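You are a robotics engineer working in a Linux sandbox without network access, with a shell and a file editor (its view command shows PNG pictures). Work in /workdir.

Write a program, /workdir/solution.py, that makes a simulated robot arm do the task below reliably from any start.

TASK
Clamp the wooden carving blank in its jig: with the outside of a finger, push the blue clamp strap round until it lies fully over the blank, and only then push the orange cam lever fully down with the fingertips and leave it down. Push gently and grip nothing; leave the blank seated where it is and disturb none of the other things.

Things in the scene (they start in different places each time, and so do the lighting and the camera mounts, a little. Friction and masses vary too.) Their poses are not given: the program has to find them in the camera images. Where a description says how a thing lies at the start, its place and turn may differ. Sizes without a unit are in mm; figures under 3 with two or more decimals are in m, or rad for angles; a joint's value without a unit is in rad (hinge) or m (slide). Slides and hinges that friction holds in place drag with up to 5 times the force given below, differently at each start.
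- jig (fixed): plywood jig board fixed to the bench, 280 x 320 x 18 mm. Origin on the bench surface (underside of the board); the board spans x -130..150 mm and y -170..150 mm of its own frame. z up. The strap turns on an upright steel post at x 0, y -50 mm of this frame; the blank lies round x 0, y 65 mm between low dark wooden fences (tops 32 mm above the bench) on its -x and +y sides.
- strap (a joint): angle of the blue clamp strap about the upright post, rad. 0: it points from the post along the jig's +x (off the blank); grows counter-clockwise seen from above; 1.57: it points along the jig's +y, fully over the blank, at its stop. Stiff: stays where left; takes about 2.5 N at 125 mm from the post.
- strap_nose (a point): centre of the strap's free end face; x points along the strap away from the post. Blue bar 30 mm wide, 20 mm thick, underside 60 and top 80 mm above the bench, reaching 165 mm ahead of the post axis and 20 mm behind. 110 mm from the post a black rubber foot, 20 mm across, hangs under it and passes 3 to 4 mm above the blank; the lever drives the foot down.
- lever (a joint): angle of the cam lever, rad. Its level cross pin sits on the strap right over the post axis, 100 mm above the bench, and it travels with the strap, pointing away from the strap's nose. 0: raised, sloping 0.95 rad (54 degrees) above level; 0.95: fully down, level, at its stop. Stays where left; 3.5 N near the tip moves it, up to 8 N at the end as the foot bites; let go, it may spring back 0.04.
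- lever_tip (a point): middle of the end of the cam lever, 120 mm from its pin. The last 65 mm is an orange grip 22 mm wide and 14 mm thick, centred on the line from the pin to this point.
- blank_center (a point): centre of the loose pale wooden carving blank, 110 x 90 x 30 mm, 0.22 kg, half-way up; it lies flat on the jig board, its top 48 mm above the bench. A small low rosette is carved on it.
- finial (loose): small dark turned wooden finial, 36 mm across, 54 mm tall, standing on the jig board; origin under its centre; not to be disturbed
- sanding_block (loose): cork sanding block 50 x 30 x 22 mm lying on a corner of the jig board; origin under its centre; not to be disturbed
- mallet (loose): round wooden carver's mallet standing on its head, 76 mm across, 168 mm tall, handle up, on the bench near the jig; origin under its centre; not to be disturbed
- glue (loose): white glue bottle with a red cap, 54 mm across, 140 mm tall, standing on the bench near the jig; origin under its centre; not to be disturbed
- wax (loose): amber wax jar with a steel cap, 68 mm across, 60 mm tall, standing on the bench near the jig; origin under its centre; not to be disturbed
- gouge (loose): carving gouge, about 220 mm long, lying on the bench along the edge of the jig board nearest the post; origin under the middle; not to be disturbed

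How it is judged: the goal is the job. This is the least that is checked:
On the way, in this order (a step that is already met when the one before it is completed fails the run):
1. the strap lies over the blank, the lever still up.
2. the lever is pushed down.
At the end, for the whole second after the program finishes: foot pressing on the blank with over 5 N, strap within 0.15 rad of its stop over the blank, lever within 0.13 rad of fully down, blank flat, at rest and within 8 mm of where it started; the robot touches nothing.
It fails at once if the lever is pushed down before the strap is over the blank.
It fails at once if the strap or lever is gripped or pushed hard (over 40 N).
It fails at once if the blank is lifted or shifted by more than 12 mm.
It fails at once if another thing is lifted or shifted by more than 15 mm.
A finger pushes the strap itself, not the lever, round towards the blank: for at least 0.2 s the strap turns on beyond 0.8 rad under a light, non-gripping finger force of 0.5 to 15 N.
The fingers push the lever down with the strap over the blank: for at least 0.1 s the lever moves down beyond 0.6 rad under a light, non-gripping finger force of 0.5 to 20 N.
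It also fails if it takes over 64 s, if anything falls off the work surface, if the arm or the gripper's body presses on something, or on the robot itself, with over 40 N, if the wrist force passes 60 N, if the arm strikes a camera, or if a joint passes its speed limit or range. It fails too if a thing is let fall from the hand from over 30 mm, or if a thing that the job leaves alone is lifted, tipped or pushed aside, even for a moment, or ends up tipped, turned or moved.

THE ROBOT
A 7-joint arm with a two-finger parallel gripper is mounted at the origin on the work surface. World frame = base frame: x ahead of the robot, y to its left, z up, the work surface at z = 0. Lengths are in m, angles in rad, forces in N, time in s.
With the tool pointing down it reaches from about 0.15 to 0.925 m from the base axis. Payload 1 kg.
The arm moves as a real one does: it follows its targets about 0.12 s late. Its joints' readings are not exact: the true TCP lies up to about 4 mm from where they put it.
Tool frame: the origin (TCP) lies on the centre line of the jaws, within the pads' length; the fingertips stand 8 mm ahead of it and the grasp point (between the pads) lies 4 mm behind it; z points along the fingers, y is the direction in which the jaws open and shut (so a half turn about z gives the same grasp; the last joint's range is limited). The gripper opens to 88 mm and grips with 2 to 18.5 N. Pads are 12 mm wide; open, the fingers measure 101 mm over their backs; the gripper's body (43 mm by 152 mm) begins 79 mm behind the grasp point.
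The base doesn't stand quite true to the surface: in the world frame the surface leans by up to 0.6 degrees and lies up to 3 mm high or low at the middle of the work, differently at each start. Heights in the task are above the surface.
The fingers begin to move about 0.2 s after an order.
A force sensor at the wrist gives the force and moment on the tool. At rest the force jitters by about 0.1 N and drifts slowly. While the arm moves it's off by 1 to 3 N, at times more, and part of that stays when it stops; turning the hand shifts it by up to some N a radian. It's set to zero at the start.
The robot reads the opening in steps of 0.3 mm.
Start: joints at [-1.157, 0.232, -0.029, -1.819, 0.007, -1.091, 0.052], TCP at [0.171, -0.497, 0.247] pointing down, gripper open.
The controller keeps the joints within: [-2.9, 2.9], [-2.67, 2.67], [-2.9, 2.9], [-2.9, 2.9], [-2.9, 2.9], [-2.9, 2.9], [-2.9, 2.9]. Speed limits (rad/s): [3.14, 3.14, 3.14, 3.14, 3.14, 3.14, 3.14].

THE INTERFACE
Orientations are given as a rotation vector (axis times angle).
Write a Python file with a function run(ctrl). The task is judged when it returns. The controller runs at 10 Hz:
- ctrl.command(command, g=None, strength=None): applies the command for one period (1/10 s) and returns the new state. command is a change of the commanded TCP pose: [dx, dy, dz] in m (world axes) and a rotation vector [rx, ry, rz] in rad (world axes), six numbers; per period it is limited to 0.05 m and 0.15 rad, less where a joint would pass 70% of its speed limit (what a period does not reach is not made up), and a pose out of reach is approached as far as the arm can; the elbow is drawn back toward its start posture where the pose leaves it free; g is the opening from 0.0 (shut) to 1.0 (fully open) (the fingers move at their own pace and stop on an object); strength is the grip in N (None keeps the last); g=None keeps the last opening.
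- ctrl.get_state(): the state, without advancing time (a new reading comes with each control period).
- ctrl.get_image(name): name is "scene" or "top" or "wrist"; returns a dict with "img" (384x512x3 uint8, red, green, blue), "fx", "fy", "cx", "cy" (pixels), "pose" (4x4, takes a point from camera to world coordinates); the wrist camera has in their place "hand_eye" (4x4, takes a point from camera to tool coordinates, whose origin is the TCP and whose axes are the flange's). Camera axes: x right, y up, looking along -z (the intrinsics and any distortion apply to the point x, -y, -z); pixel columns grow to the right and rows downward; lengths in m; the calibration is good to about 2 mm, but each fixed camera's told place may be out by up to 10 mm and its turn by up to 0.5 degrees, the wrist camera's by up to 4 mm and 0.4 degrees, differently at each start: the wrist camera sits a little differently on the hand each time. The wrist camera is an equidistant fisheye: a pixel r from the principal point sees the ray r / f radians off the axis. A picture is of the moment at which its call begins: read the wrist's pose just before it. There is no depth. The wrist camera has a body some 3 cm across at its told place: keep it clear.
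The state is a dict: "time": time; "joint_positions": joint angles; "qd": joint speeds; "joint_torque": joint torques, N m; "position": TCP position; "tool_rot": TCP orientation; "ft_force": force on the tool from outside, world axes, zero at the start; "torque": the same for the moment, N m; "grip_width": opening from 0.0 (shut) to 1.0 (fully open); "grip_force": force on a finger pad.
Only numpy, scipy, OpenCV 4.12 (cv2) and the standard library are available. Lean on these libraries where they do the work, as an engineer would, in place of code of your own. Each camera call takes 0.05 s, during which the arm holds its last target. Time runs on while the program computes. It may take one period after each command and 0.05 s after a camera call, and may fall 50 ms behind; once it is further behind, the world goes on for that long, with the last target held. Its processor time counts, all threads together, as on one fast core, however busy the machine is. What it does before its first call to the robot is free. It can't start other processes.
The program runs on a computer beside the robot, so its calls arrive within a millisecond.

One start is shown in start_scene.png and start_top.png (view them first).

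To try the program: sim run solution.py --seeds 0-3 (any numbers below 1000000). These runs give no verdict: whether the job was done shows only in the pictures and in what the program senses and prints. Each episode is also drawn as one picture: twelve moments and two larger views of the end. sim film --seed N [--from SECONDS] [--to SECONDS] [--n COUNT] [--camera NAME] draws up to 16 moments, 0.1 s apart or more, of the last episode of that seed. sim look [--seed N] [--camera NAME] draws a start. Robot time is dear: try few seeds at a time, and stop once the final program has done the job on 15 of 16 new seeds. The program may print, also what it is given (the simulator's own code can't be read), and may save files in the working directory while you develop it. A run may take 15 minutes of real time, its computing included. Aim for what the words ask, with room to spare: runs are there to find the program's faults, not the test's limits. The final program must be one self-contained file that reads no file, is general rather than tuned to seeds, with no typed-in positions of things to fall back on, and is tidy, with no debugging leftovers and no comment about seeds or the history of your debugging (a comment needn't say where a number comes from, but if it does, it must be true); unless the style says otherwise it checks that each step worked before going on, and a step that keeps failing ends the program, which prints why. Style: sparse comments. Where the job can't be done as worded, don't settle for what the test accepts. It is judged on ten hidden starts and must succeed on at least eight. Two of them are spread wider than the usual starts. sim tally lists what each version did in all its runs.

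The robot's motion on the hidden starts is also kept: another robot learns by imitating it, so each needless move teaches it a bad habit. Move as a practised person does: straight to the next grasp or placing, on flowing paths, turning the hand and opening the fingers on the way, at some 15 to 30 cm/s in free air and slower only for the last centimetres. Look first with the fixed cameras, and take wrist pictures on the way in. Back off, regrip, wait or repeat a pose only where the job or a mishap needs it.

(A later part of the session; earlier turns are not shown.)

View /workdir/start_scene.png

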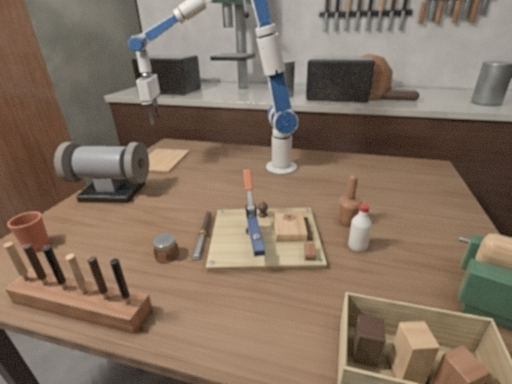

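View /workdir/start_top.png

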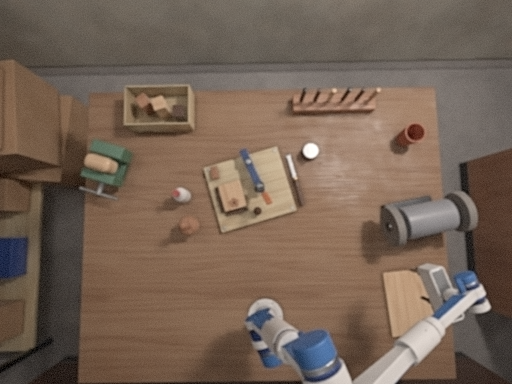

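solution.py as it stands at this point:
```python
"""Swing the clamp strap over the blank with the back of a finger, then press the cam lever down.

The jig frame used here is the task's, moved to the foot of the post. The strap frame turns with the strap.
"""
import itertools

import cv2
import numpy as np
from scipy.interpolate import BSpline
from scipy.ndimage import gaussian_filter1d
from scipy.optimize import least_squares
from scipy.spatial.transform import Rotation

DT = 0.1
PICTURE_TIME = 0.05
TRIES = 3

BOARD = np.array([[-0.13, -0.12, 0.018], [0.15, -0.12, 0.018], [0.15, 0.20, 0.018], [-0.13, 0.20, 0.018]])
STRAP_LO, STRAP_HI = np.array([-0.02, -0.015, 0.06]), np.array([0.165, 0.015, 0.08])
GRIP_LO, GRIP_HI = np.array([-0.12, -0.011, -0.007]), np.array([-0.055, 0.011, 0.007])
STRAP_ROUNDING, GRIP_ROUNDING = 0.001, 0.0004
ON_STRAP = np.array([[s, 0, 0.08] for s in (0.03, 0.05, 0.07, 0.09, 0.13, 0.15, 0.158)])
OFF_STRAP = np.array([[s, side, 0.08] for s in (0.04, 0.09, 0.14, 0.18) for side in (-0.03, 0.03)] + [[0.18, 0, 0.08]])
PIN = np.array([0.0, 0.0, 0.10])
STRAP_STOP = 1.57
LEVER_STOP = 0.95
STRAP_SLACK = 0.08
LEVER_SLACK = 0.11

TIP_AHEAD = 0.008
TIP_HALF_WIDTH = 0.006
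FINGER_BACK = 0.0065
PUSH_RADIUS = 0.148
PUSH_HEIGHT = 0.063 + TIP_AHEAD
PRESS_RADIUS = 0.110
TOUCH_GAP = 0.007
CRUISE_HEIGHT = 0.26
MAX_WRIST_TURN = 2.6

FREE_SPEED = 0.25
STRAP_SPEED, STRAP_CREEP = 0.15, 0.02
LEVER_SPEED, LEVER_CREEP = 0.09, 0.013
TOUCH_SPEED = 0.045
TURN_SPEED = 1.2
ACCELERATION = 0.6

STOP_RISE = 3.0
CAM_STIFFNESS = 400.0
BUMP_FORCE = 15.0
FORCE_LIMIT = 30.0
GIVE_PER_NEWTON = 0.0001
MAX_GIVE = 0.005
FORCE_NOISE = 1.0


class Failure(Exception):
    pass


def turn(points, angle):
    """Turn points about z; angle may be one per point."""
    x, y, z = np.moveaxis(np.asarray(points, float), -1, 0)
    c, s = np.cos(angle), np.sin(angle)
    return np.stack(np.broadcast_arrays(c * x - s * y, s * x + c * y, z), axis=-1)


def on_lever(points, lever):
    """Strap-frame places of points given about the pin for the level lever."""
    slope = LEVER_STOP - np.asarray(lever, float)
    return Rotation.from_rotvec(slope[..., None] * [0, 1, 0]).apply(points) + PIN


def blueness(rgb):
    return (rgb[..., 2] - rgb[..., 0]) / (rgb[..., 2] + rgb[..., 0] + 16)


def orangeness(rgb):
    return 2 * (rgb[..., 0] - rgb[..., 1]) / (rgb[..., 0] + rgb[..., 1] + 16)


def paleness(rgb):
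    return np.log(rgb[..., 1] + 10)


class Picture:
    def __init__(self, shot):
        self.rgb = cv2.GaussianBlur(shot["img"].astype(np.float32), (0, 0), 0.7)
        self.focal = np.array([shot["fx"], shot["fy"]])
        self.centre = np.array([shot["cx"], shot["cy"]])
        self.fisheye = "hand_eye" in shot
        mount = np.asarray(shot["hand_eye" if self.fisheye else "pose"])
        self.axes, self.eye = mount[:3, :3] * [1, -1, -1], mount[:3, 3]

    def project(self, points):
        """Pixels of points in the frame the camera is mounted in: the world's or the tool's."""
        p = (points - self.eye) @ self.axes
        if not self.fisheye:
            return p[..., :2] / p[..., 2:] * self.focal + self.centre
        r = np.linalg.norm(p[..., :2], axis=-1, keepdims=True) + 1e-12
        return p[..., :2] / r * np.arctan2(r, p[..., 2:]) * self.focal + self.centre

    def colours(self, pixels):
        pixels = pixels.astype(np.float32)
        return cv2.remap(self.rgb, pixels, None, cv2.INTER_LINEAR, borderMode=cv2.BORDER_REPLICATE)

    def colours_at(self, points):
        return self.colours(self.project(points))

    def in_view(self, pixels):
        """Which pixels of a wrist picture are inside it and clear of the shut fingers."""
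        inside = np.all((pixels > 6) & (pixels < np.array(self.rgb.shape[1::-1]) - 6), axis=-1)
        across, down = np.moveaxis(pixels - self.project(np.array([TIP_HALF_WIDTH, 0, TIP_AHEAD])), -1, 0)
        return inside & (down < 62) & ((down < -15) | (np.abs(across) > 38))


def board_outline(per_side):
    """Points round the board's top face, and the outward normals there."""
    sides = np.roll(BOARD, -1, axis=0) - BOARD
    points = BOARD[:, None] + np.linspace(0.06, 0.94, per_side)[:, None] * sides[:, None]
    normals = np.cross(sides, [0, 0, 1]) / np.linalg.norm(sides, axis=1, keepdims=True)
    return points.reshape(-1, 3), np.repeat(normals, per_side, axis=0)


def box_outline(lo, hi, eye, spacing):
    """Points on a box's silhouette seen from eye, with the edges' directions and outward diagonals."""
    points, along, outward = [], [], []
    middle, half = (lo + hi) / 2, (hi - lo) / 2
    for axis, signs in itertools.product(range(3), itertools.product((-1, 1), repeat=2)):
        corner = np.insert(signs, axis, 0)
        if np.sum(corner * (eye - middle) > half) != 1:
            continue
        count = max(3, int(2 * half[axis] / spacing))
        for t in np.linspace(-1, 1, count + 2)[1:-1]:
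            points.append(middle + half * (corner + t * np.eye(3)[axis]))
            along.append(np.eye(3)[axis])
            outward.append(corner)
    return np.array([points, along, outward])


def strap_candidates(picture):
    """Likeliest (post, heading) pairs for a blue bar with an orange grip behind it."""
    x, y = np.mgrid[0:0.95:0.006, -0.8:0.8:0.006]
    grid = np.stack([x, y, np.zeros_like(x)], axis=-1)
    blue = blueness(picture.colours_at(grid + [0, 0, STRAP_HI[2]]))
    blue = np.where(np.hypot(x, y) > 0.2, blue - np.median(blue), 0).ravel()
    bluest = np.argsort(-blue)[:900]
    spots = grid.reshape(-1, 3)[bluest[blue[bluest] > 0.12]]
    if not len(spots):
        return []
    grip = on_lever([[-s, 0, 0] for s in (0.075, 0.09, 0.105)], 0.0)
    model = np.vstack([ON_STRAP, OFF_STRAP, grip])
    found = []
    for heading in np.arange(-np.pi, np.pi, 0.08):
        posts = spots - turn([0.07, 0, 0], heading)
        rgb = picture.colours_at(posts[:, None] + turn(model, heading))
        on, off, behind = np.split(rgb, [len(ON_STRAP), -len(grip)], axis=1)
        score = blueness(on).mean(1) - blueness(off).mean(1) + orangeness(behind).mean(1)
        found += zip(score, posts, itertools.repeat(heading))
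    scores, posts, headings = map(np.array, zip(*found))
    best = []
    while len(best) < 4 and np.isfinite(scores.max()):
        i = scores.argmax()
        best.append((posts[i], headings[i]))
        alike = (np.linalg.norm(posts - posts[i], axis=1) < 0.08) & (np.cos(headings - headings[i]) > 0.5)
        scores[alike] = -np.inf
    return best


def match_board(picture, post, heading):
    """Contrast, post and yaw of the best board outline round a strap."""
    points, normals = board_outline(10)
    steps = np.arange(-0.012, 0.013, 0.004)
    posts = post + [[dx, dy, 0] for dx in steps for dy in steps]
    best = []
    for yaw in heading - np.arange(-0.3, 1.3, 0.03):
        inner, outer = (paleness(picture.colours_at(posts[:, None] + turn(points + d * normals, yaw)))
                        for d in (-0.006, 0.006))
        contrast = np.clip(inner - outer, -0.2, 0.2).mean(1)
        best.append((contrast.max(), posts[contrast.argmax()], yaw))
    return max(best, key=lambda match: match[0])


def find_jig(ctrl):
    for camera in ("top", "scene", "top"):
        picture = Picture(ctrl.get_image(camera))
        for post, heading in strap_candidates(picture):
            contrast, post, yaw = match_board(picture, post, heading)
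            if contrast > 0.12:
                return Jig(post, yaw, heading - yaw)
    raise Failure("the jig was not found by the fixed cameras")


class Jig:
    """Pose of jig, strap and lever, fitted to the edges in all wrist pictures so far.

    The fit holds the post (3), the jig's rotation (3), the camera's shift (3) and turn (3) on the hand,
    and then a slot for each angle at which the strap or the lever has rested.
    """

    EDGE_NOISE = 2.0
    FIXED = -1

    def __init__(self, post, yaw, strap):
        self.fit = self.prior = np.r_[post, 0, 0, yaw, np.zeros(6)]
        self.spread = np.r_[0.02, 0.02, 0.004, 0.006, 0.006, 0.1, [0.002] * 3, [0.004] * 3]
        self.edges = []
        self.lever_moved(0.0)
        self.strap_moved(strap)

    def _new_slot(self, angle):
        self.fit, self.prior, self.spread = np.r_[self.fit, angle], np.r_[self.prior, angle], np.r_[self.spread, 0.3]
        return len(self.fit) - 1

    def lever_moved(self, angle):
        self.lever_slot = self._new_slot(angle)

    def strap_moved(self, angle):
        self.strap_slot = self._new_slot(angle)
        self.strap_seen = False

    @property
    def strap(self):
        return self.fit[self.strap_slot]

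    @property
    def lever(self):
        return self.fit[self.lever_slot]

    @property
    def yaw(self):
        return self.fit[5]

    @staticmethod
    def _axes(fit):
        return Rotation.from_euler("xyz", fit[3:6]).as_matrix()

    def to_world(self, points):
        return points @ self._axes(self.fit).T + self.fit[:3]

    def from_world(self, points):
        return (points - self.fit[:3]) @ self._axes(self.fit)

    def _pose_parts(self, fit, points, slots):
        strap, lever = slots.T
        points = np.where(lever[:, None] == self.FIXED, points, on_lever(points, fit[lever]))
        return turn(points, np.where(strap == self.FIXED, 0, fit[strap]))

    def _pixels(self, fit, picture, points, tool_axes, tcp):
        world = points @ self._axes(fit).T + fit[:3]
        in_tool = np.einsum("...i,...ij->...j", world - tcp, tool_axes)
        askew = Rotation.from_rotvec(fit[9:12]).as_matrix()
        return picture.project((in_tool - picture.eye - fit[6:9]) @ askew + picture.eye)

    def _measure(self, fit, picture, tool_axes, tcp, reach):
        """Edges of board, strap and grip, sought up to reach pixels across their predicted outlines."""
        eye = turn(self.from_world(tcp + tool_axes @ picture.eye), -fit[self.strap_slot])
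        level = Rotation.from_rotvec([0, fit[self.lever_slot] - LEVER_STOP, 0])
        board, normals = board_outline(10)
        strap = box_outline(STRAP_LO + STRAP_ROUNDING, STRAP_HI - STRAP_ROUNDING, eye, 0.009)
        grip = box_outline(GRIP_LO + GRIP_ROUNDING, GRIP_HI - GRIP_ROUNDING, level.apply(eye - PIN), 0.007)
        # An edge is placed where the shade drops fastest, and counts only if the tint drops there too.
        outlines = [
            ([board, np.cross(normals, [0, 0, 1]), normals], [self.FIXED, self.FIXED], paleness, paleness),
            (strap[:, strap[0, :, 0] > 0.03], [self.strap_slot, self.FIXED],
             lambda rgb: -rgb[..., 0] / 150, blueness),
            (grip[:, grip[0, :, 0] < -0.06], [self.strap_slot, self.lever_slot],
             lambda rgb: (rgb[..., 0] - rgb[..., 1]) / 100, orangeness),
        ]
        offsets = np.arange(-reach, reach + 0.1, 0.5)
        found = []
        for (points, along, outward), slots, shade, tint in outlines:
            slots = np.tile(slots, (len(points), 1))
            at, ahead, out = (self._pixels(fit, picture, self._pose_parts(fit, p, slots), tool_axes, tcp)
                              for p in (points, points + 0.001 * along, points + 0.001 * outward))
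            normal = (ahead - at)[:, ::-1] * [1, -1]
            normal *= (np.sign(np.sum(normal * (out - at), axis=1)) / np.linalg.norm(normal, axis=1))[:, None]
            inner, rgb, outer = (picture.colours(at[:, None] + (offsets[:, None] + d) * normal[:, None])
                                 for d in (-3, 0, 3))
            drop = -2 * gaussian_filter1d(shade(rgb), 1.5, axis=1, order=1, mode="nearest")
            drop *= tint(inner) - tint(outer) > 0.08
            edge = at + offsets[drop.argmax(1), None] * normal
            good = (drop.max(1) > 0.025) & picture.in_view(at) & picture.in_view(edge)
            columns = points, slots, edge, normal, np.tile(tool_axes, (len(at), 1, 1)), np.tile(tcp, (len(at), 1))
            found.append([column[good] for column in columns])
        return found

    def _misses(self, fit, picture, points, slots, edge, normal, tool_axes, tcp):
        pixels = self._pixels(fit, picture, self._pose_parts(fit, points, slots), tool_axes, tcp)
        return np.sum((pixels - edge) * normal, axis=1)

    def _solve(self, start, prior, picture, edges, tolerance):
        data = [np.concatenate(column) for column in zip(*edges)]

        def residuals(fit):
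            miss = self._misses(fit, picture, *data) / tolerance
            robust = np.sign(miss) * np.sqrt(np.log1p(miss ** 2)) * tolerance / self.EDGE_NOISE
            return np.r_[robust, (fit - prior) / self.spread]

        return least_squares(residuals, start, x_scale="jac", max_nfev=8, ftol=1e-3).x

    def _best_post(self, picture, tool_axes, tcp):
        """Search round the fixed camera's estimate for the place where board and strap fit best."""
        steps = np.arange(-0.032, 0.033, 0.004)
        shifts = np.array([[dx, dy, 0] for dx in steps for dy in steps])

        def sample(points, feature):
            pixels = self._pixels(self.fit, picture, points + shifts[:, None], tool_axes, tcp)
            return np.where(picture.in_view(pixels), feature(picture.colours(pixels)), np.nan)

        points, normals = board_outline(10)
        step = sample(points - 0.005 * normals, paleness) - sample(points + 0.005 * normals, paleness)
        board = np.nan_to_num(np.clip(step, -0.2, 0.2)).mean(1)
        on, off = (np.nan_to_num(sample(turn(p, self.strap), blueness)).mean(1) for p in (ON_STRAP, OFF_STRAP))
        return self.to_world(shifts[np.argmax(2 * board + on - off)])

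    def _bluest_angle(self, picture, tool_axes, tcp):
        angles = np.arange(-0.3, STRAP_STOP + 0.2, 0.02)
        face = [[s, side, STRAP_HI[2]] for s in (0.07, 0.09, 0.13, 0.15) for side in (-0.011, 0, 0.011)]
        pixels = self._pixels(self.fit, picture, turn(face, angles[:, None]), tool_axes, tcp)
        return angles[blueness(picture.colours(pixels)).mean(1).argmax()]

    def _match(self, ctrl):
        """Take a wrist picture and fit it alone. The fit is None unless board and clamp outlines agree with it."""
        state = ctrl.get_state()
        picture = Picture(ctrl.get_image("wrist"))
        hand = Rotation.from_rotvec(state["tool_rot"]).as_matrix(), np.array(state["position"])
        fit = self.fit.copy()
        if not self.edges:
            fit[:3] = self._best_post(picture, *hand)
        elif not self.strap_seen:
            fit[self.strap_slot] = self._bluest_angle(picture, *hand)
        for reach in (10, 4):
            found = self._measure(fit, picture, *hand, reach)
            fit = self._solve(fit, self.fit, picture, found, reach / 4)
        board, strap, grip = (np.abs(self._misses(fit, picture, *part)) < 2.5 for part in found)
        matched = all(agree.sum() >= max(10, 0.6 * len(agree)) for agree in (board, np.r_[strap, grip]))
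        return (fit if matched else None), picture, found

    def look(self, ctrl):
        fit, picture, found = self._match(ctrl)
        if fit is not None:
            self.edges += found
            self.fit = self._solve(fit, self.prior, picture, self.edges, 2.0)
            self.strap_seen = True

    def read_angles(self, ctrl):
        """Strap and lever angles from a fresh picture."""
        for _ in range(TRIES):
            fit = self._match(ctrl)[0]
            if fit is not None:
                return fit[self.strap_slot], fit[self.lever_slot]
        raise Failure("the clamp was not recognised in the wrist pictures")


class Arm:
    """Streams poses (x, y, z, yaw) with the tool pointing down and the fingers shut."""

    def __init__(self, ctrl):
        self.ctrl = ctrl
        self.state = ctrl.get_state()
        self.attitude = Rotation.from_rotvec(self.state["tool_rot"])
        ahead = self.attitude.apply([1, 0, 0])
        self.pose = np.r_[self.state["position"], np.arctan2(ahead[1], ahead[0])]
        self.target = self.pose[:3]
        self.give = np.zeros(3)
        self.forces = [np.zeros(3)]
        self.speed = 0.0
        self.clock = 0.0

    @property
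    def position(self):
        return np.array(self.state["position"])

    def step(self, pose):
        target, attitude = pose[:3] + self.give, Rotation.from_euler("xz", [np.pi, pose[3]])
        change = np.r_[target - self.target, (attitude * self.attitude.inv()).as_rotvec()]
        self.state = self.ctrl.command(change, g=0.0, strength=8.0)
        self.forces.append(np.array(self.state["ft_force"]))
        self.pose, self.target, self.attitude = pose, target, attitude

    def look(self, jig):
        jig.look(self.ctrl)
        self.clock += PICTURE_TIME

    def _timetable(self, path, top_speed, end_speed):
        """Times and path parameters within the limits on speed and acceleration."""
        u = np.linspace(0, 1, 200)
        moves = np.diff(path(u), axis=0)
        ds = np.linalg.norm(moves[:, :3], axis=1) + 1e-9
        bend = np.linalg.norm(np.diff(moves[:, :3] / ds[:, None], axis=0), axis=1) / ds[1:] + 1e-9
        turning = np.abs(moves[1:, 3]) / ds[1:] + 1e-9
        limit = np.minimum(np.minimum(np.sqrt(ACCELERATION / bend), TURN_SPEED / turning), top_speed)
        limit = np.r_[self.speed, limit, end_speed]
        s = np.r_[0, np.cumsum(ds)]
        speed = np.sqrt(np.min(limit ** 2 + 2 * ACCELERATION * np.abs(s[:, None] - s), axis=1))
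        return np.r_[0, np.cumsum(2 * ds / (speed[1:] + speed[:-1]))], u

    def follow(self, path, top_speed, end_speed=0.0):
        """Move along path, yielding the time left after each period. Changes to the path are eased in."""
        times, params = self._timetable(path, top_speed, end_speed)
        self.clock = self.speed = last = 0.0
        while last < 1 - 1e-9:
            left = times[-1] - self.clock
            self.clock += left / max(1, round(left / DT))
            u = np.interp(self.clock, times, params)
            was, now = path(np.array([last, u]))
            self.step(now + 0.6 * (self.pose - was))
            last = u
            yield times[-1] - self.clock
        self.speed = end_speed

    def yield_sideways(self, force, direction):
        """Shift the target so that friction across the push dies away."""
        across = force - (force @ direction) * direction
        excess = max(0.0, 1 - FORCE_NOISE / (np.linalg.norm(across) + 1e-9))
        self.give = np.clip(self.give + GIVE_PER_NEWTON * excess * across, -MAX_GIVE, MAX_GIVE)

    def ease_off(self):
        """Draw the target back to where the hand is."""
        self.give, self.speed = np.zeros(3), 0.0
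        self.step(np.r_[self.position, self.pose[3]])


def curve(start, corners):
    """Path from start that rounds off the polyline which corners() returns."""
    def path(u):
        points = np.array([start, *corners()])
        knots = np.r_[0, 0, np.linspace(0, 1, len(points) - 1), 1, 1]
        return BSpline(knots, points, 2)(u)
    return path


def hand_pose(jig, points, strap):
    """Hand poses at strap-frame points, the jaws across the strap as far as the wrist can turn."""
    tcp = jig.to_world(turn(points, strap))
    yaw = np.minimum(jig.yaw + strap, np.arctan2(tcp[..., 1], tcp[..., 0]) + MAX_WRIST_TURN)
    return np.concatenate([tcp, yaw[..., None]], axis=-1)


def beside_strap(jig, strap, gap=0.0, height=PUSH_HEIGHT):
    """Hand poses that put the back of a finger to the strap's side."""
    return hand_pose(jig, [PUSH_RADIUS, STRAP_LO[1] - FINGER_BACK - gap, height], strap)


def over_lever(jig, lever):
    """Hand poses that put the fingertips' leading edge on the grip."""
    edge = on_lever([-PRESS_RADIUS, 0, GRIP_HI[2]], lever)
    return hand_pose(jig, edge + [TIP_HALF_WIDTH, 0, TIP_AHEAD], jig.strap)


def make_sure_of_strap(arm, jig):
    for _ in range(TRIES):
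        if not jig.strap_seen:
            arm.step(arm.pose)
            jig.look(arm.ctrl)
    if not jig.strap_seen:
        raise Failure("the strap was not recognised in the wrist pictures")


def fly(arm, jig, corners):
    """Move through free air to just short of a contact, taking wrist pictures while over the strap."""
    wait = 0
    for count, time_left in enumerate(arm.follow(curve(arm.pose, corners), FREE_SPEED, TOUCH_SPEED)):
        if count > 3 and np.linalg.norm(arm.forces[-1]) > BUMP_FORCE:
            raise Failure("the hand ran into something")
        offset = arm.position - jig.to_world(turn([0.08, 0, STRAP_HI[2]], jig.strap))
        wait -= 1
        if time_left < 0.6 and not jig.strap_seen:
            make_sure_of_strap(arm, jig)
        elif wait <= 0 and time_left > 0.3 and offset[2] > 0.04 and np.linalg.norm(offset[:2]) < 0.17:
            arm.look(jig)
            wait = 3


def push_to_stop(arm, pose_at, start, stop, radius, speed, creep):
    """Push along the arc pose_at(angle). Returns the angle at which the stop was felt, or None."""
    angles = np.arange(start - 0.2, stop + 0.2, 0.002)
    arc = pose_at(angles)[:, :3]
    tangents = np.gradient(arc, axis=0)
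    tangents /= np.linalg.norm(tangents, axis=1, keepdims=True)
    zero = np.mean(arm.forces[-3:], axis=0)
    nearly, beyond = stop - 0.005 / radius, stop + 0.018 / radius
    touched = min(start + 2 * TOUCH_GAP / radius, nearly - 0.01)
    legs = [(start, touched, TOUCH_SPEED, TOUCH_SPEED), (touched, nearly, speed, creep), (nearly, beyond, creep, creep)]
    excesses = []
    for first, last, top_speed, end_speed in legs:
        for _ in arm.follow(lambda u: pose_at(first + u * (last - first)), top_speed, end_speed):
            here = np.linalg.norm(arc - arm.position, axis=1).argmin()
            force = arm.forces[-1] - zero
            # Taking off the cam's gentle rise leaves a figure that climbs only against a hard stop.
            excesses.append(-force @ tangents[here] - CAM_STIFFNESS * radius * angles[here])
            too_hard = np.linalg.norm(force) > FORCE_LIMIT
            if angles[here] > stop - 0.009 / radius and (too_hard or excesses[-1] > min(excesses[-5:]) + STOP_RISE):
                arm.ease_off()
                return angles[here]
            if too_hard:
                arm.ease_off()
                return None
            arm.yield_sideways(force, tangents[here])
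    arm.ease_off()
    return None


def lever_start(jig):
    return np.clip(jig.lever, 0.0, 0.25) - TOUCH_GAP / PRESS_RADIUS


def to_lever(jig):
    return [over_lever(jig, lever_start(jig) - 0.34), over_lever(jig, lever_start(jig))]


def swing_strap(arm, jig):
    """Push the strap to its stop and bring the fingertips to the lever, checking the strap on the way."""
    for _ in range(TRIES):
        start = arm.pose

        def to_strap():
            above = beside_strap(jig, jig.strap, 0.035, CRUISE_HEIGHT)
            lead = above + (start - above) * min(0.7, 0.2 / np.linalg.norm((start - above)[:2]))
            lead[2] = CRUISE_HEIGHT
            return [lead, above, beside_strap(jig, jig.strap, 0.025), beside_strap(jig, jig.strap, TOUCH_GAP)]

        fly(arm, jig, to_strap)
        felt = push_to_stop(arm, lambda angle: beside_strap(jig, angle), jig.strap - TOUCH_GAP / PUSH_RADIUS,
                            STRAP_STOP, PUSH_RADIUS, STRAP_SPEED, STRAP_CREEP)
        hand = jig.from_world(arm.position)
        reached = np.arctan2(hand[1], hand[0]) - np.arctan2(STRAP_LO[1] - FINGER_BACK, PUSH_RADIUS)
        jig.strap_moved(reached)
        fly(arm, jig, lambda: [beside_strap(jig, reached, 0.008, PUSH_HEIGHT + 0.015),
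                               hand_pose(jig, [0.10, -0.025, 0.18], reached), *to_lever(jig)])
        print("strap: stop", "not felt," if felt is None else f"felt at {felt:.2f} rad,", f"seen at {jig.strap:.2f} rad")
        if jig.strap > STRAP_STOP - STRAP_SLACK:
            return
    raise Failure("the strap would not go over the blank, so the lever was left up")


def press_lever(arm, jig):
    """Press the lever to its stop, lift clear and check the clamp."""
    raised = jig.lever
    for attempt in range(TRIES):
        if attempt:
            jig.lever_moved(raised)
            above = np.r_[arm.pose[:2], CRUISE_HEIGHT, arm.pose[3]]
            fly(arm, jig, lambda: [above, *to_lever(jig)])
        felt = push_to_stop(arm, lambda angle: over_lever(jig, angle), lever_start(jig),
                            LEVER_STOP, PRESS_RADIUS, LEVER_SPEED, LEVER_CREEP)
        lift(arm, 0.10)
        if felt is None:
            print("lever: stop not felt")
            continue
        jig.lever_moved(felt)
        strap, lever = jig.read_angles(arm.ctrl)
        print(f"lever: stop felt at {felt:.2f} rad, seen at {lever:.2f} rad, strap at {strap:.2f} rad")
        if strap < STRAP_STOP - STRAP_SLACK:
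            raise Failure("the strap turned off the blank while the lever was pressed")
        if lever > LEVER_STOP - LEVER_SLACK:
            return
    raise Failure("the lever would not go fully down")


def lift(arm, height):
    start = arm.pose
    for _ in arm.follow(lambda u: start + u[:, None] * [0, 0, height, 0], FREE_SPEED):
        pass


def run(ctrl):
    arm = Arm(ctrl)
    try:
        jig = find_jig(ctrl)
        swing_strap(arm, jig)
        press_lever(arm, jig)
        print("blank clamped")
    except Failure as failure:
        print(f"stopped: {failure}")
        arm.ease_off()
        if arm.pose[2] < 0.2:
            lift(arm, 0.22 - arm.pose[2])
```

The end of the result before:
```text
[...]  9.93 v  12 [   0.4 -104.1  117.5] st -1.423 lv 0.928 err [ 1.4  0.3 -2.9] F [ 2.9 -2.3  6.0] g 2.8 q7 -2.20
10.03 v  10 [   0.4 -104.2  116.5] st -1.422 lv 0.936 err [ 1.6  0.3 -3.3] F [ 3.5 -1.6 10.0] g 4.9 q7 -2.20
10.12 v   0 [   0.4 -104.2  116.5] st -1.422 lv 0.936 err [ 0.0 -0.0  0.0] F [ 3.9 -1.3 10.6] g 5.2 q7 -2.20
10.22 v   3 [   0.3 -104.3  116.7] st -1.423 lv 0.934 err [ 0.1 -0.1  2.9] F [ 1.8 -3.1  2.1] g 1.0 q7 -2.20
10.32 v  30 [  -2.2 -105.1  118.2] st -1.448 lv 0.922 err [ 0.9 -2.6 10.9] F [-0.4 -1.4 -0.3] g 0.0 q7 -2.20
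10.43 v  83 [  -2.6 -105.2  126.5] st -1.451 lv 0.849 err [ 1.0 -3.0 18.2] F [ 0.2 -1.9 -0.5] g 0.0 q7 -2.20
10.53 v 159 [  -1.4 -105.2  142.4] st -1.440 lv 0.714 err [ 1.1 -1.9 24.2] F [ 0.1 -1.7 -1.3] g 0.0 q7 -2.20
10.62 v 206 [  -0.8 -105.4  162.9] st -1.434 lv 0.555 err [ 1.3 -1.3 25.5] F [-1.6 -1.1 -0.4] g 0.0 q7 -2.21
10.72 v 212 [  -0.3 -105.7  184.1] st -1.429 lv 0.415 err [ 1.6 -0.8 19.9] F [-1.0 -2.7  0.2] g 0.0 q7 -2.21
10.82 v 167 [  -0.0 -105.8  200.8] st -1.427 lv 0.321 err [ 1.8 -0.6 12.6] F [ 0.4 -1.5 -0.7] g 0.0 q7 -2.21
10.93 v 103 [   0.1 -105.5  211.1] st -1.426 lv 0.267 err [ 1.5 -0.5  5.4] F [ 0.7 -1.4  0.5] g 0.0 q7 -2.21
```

```bash
cd /workdir; python3 - <<'E'
s=open('solution.py').read()
a='''        print("strap: stop", "not felt," if felt is None else f"felt at {felt:.2f} rad,", f"seen at {jig.strap:.2f} rad")
'''
assert a in s
s=s.replace(a,'''        touch = "not felt" if felt is None else f"felt at {felt:.2f} rad"
        print(f"strap: stop {touch}, seen at {jig.strap:.2f} rad")
''')
open('solution.py','w').write(s)
E
sim run solution.py --seeds 1000-1007
```

View /workdir/pics/film_12_25.png

```text
seed 1000: ran (12.89 s, 0.09 s of it while the program computed)
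  peaks (forces smoothed over 0.04 s; joint_speed as a share of its limit): {'wrist_N': 13.67, 'joint_speed': 0.24}
  printed:
    strap: stop felt at 1.60 rad, seen at 1.58 rad
    lever: stop felt at 0.95 rad, seen at 0.94 rad, strap at 1.57 rad
    blank clamped
seed 1001: ran (11.91 s, 0.11 s of it while the program computed)
  peaks (forces smoothed over 0.04 s; joint_speed as a share of its limit): {'wrist_N': 14.2, 'joint_speed': 0.29}
  printed:
    strap: stop felt at 1.56 rad, seen at 1.57 rad
    lever: stop felt at 0.95 rad, seen at 0.93 rad, strap at 1.57 rad
    blank clamped
seed 1002: ran (12.3 s, 0.2 s of it while the program computed)
  peaks (forces smoothed over 0.04 s; joint_speed as a share of its limit): {'wrist_N': 14.61, 'joint_speed': 0.24}
  printed:
    strap: stop felt at 1.60 rad, seen at 1.57 rad
    lever: stop felt at 0.96 rad, seen at 0.96 rad, strap at 1.57 rad
    blank clamped
seed 1003: ran (11.57 s, 0.07 s of it while the program computed)
  peaks (forces smoothed over 0.04 s; joint_speed as a share of its limit): {'wrist_N': 15.12, 'joint_speed': 0.3}
  printed:
    strap: stop felt at 1.56 rad, seen at 1.57 rad
    lever: stop felt at 0.94 rad, seen at 0.95 rad, strap at 1.58 rad
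    blank clamped
seed 1004: ran (12.18 s, 0.08 s of it while the program computed)
  peaks (forces smoothed over 0.04 s; joint_speed as a share of its limit): {'wrist_N': 15.6, 'joint_speed': 0.23}
  printed:
    strap: stop felt at 1.56 rad, seen at 1.57 rad
    lever: stop felt at 0.98 rad, seen at 0.95 rad, strap at 1.57 rad
    blank clamped
seed 1005: ran (12.84 s, 0.09 s of it while the program computed)
  peaks (forces smoothed over 0.04 s; joint_speed as a share of its limit): {'wrist_N': 13.35, 'joint_speed': 0.24}
  printed:
    strap: stop felt at 1.61 rad, seen at 1.57 rad
    lever: stop felt at 0.97 rad, seen at 0.96 rad, strap at 1.57 rad
    blank clamped
seed 1006: ran (11.73 s, 0.08 s of it while the program computed)
  peaks (forces smoothed over 0.04 s; joint_speed as a share of its limit): {'wrist_N': 18.32, 'joint_speed': 0.24}
  printed:
    strap: stop felt at 1.57 rad, seen at 1.57 rad
    lever: stop felt at 0.94 rad, seen at 0.94 rad, strap at 1.56 rad
    blank clamped
seed 1007: ran (11.59 s, 0.09 s of it while the program computed)
  peaks (forces smoothed over 0.04 s; joint_speed as a share of its limit): {'wrist_N': 18.47, 'joint_speed': 0.25}
  printed:
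    strap: stop felt at 1.57 rad, seen at 1.58 rad
    lever: stop felt at 0.94 rad, seen at 0.96 rad, strap at 1.57 rad
    blank clamped
seed 1000 drawn, picture: /workdir/pics/film_22_1000.png
seed 1001 drawn, picture: /workdir/pics/film_22_1001.png
seed 1002 drawn, picture: /workdir/pics/film_22_1002.png
seed 1003 drawn, picture: /workdir/pics/film_22_1003.png
seed 1004 drawn, picture: /workdir/pics/film_22_1004.png
seed 1005 drawn, picture: /workdir/pics/film_22_1005.png
seed 1006 drawn, picture: /workdir/pics/film_22_1006.png
seed 1007 drawn, picture: /workdir/pics/film_22_1007.png
8 run
```

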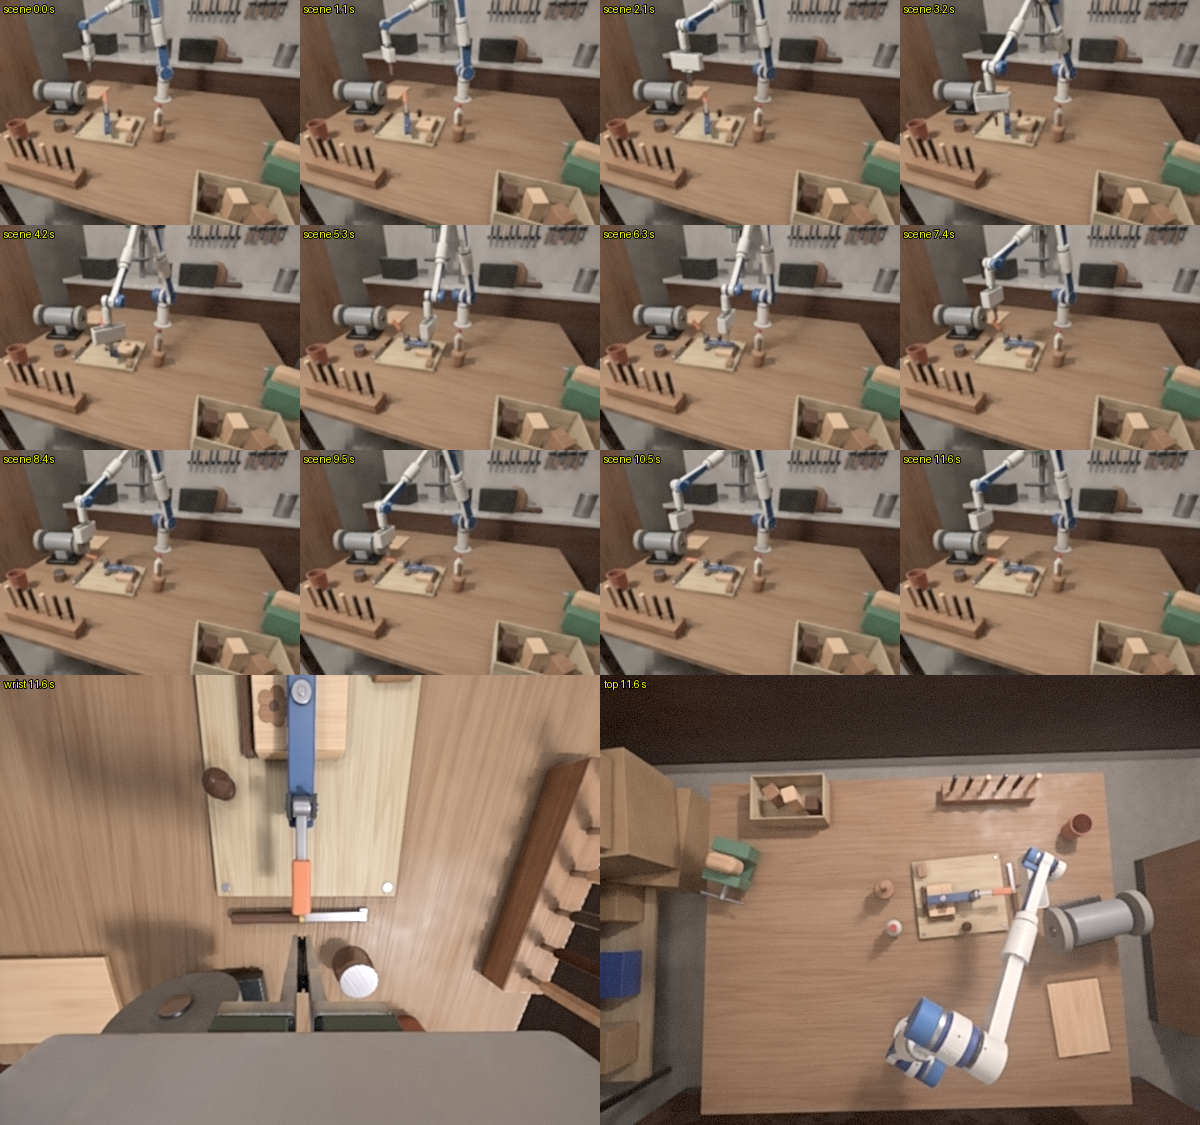

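```bash
cd /workdir; sim run solution.py --seeds 1008-1015 | grep -v drawn; sim tally; python3 - <<'E'
import cv2,glob,numpy as np
A=[];B=[]
for s in range(1000,1016):
    im=cv2.imread(sorted(glob.glob('pics/film_*_%d.png'%s))[-1])
    a=im[0:225,0:300][70:180,50:230];b=im[450:675,900:1200][70:180,50:230]
    d=np.clip(cv2.GaussianBlur(cv2.absdiff(a,b),(0,0),.7).astype(int)*4,0,255).astype(np.uint8)
    A.append(cv2.resize(np.hstack([b,d]),None,fx=1.5,fy=1.5,interpolation=cv2.INTER_CUBIC))
    B.append(im[675:1000,150:450])
cv2.imwrite('dev/m.png',np.vstack([np.hstack(A[i:i+4]) for i in range(0,16,4)]))
cv2.imwrite('dev/m2.png',np.vstack([np.hstack(B[i:i+4]) for i in range(0,16,4)]))
E
```

View /workdir/dev/m.png

View /workdir/dev/m2.png

```text
seed 1008: ran (12.29 s, 0.19 s of it while the program computed)
  peaks (forces smoothed over 0.04 s; joint_speed as a share of its limit): {'wrist_N': 16.6, 'joint_speed': 0.29}
  printed:
    strap: stop felt at 1.57 rad, seen at 1.57 rad
    lever: stop felt at 0.97 rad, seen at 0.95 rad, strap at 1.57 rad
    blank clamped
seed 1009: ran (12.14 s, 0.14 s of it while the program computed)
  peaks (forces smoothed over 0.04 s; joint_speed as a share of its limit): {'wrist_N': 15.76, 'joint_speed': 0.25}
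  printed:
    strap: stop felt at 1.56 rad, seen at 1.58 rad
    lever: stop felt at 0.94 rad, seen at 0.96 rad, strap at 1.57 rad
    blank clamped
seed 1010: ran (12.42 s, 0.12 s of it while the program computed)
  peaks (forces smoothed over 0.04 s; joint_speed as a share of its limit): {'wrist_N': 15.22, 'joint_speed': 0.25}
  printed:
    strap: stop felt at 1.59 rad, seen at 1.57 rad
    lever: stop felt at 0.93 rad, seen at 0.93 rad, strap at 1.56 rad
    blank clamped
seed 1011: ran (12.26 s, 0.11 s of it while the program computed)
  peaks (forces smoothed over 0.04 s; joint_speed as a share of its limit): {'wrist_N': 14.92, 'joint_speed': 0.24}
  printed:
    strap: stop felt at 1.56 rad, seen at 1.57 rad
    lever: stop felt at 0.94 rad, seen at 0.95 rad, strap at 1.57 rad
    blank clamped
seed 1012: ran (11.69 s, 0.09 s of it while the program computed)
  peaks (forces smoothed over 0.04 s; joint_speed as a share of its limit): {'wrist_N': 14.11, 'joint_speed': 0.25}
  printed:
    strap: stop felt at 1.56 rad, seen at 1.57 rad
    lever: stop felt at 0.94 rad, seen at 0.95 rad, strap at 1.57 rad
    blank clamped
seed 1013: ran (11.17 s, 0.07 s of it while the program computed)
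  peaks (forces smoothed over 0.04 s; joint_speed as a share of its limit): {'wrist_N': 15.18, 'joint_speed': 0.28}
  printed:
    strap: stop felt at 1.56 rad, seen at 1.58 rad
    lever: stop felt at 0.96 rad, seen at 0.95 rad, strap at 1.58 rad
    blank clamped
seed 1014: ran (12.97 s, 0.07 s of it while the program computed)
  peaks (forces smoothed over 0.04 s; joint_speed as a share of its limit): {'wrist_N': 16.44, 'joint_speed': 0.28}
  printed:
    strap: stop felt at 1.58 rad, seen at 1.57 rad
    lever: stop felt at 0.96 rad, seen at 0.95 rad, strap at 1.57 rad
    blank clamped
seed 1015: ran (11.93 s, 0.08 s of it while the program computed)
  peaks (forces smoothed over 0.04 s; joint_speed as a share of its limit): {'wrist_N': 16.68, 'joint_speed': 0.24}
  printed:
    strap: stop felt at 1.57 rad, seen at 1.57 rad
    lever: stop felt at 0.95 rad, seen at 0.94 rad, strap at 1.56 rad
    blank clamped
8 run
version 1, dev/grab.py: 2 runs, on seeds 0-1; peak wrist force 0 N, highest fall 0 mm, largest shift of a thing to be left alone 0 mm
version 2, dev/explore.py: 1 runs, on seeds 0; peak wrist force 1 N, highest fall 0 mm, largest shift of a thing to be left alone 0 mm
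version 3, dev/w.py: 1 runs, on seeds 0; peak wrist force 20 N, highest fall 0 mm, largest shift of a thing to be left alone 0 mm
version 4, dev/w.py: 1 runs, on seeds 9; peak wrist force 15 N, highest fall 0 mm, largest shift of a thing to be left alone 0 mm
version 5, dev/w.py: 4 runs, on seeds 1-4; peak wrist force 16 N, highest fall 0 mm, largest shift of a thing to be left alone 0 mm
version 6, dev/w.py: 4 runs, on seeds 21,25,84,95; peak wrist force 16 N, highest fall 0 mm, largest shift of a thing to be left alone 0 mm
version 7, dev/fault.py: 1 runs, on seeds 29; peak wrist force 15 N, highest fall 0 mm, largest shift of a thing to be left alone 0 mm
version 8, solution.py as it stands: 16 runs, on seeds 1000-1015; peak wrist force 18 N, highest fall 0 mm, largest shift of a thing to be left alone 0 mm
```

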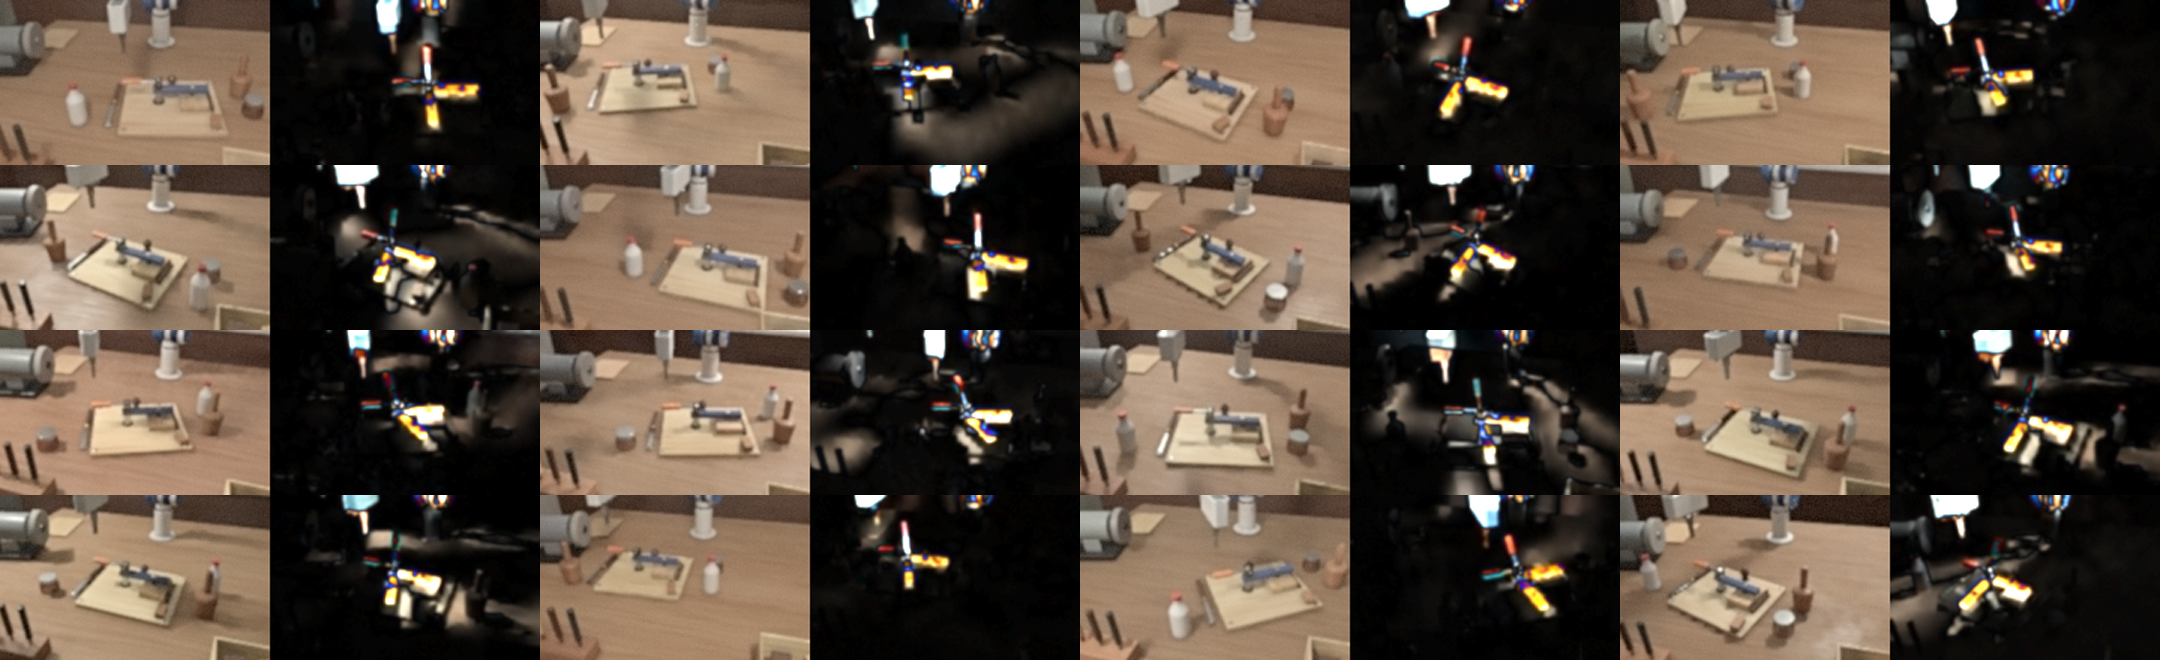

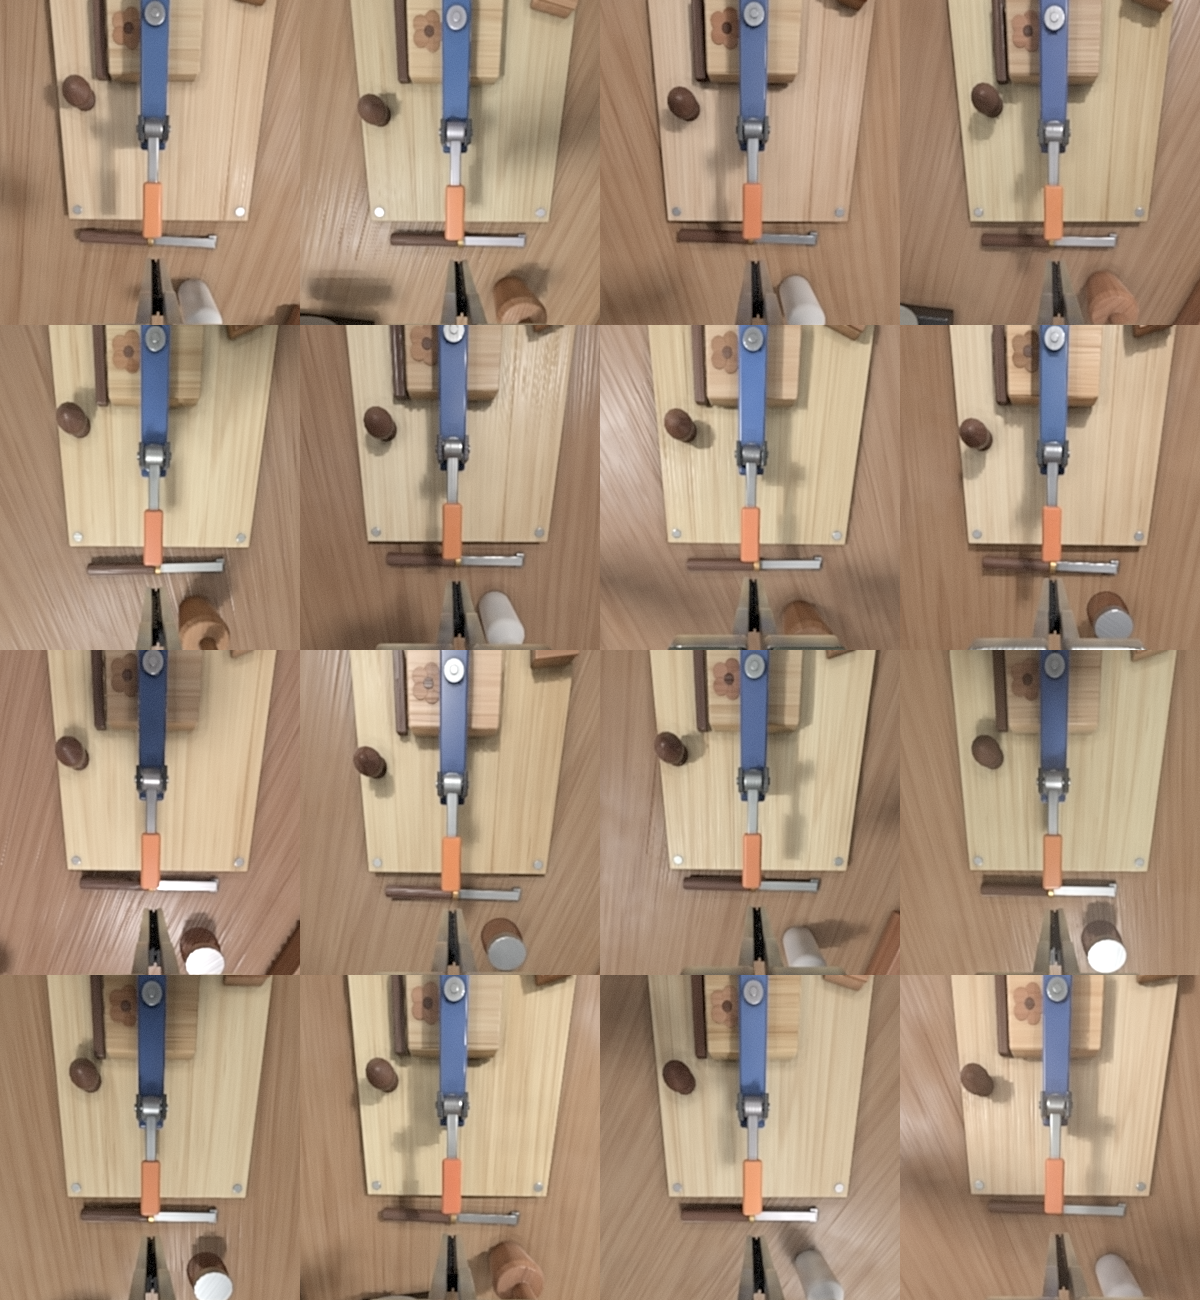

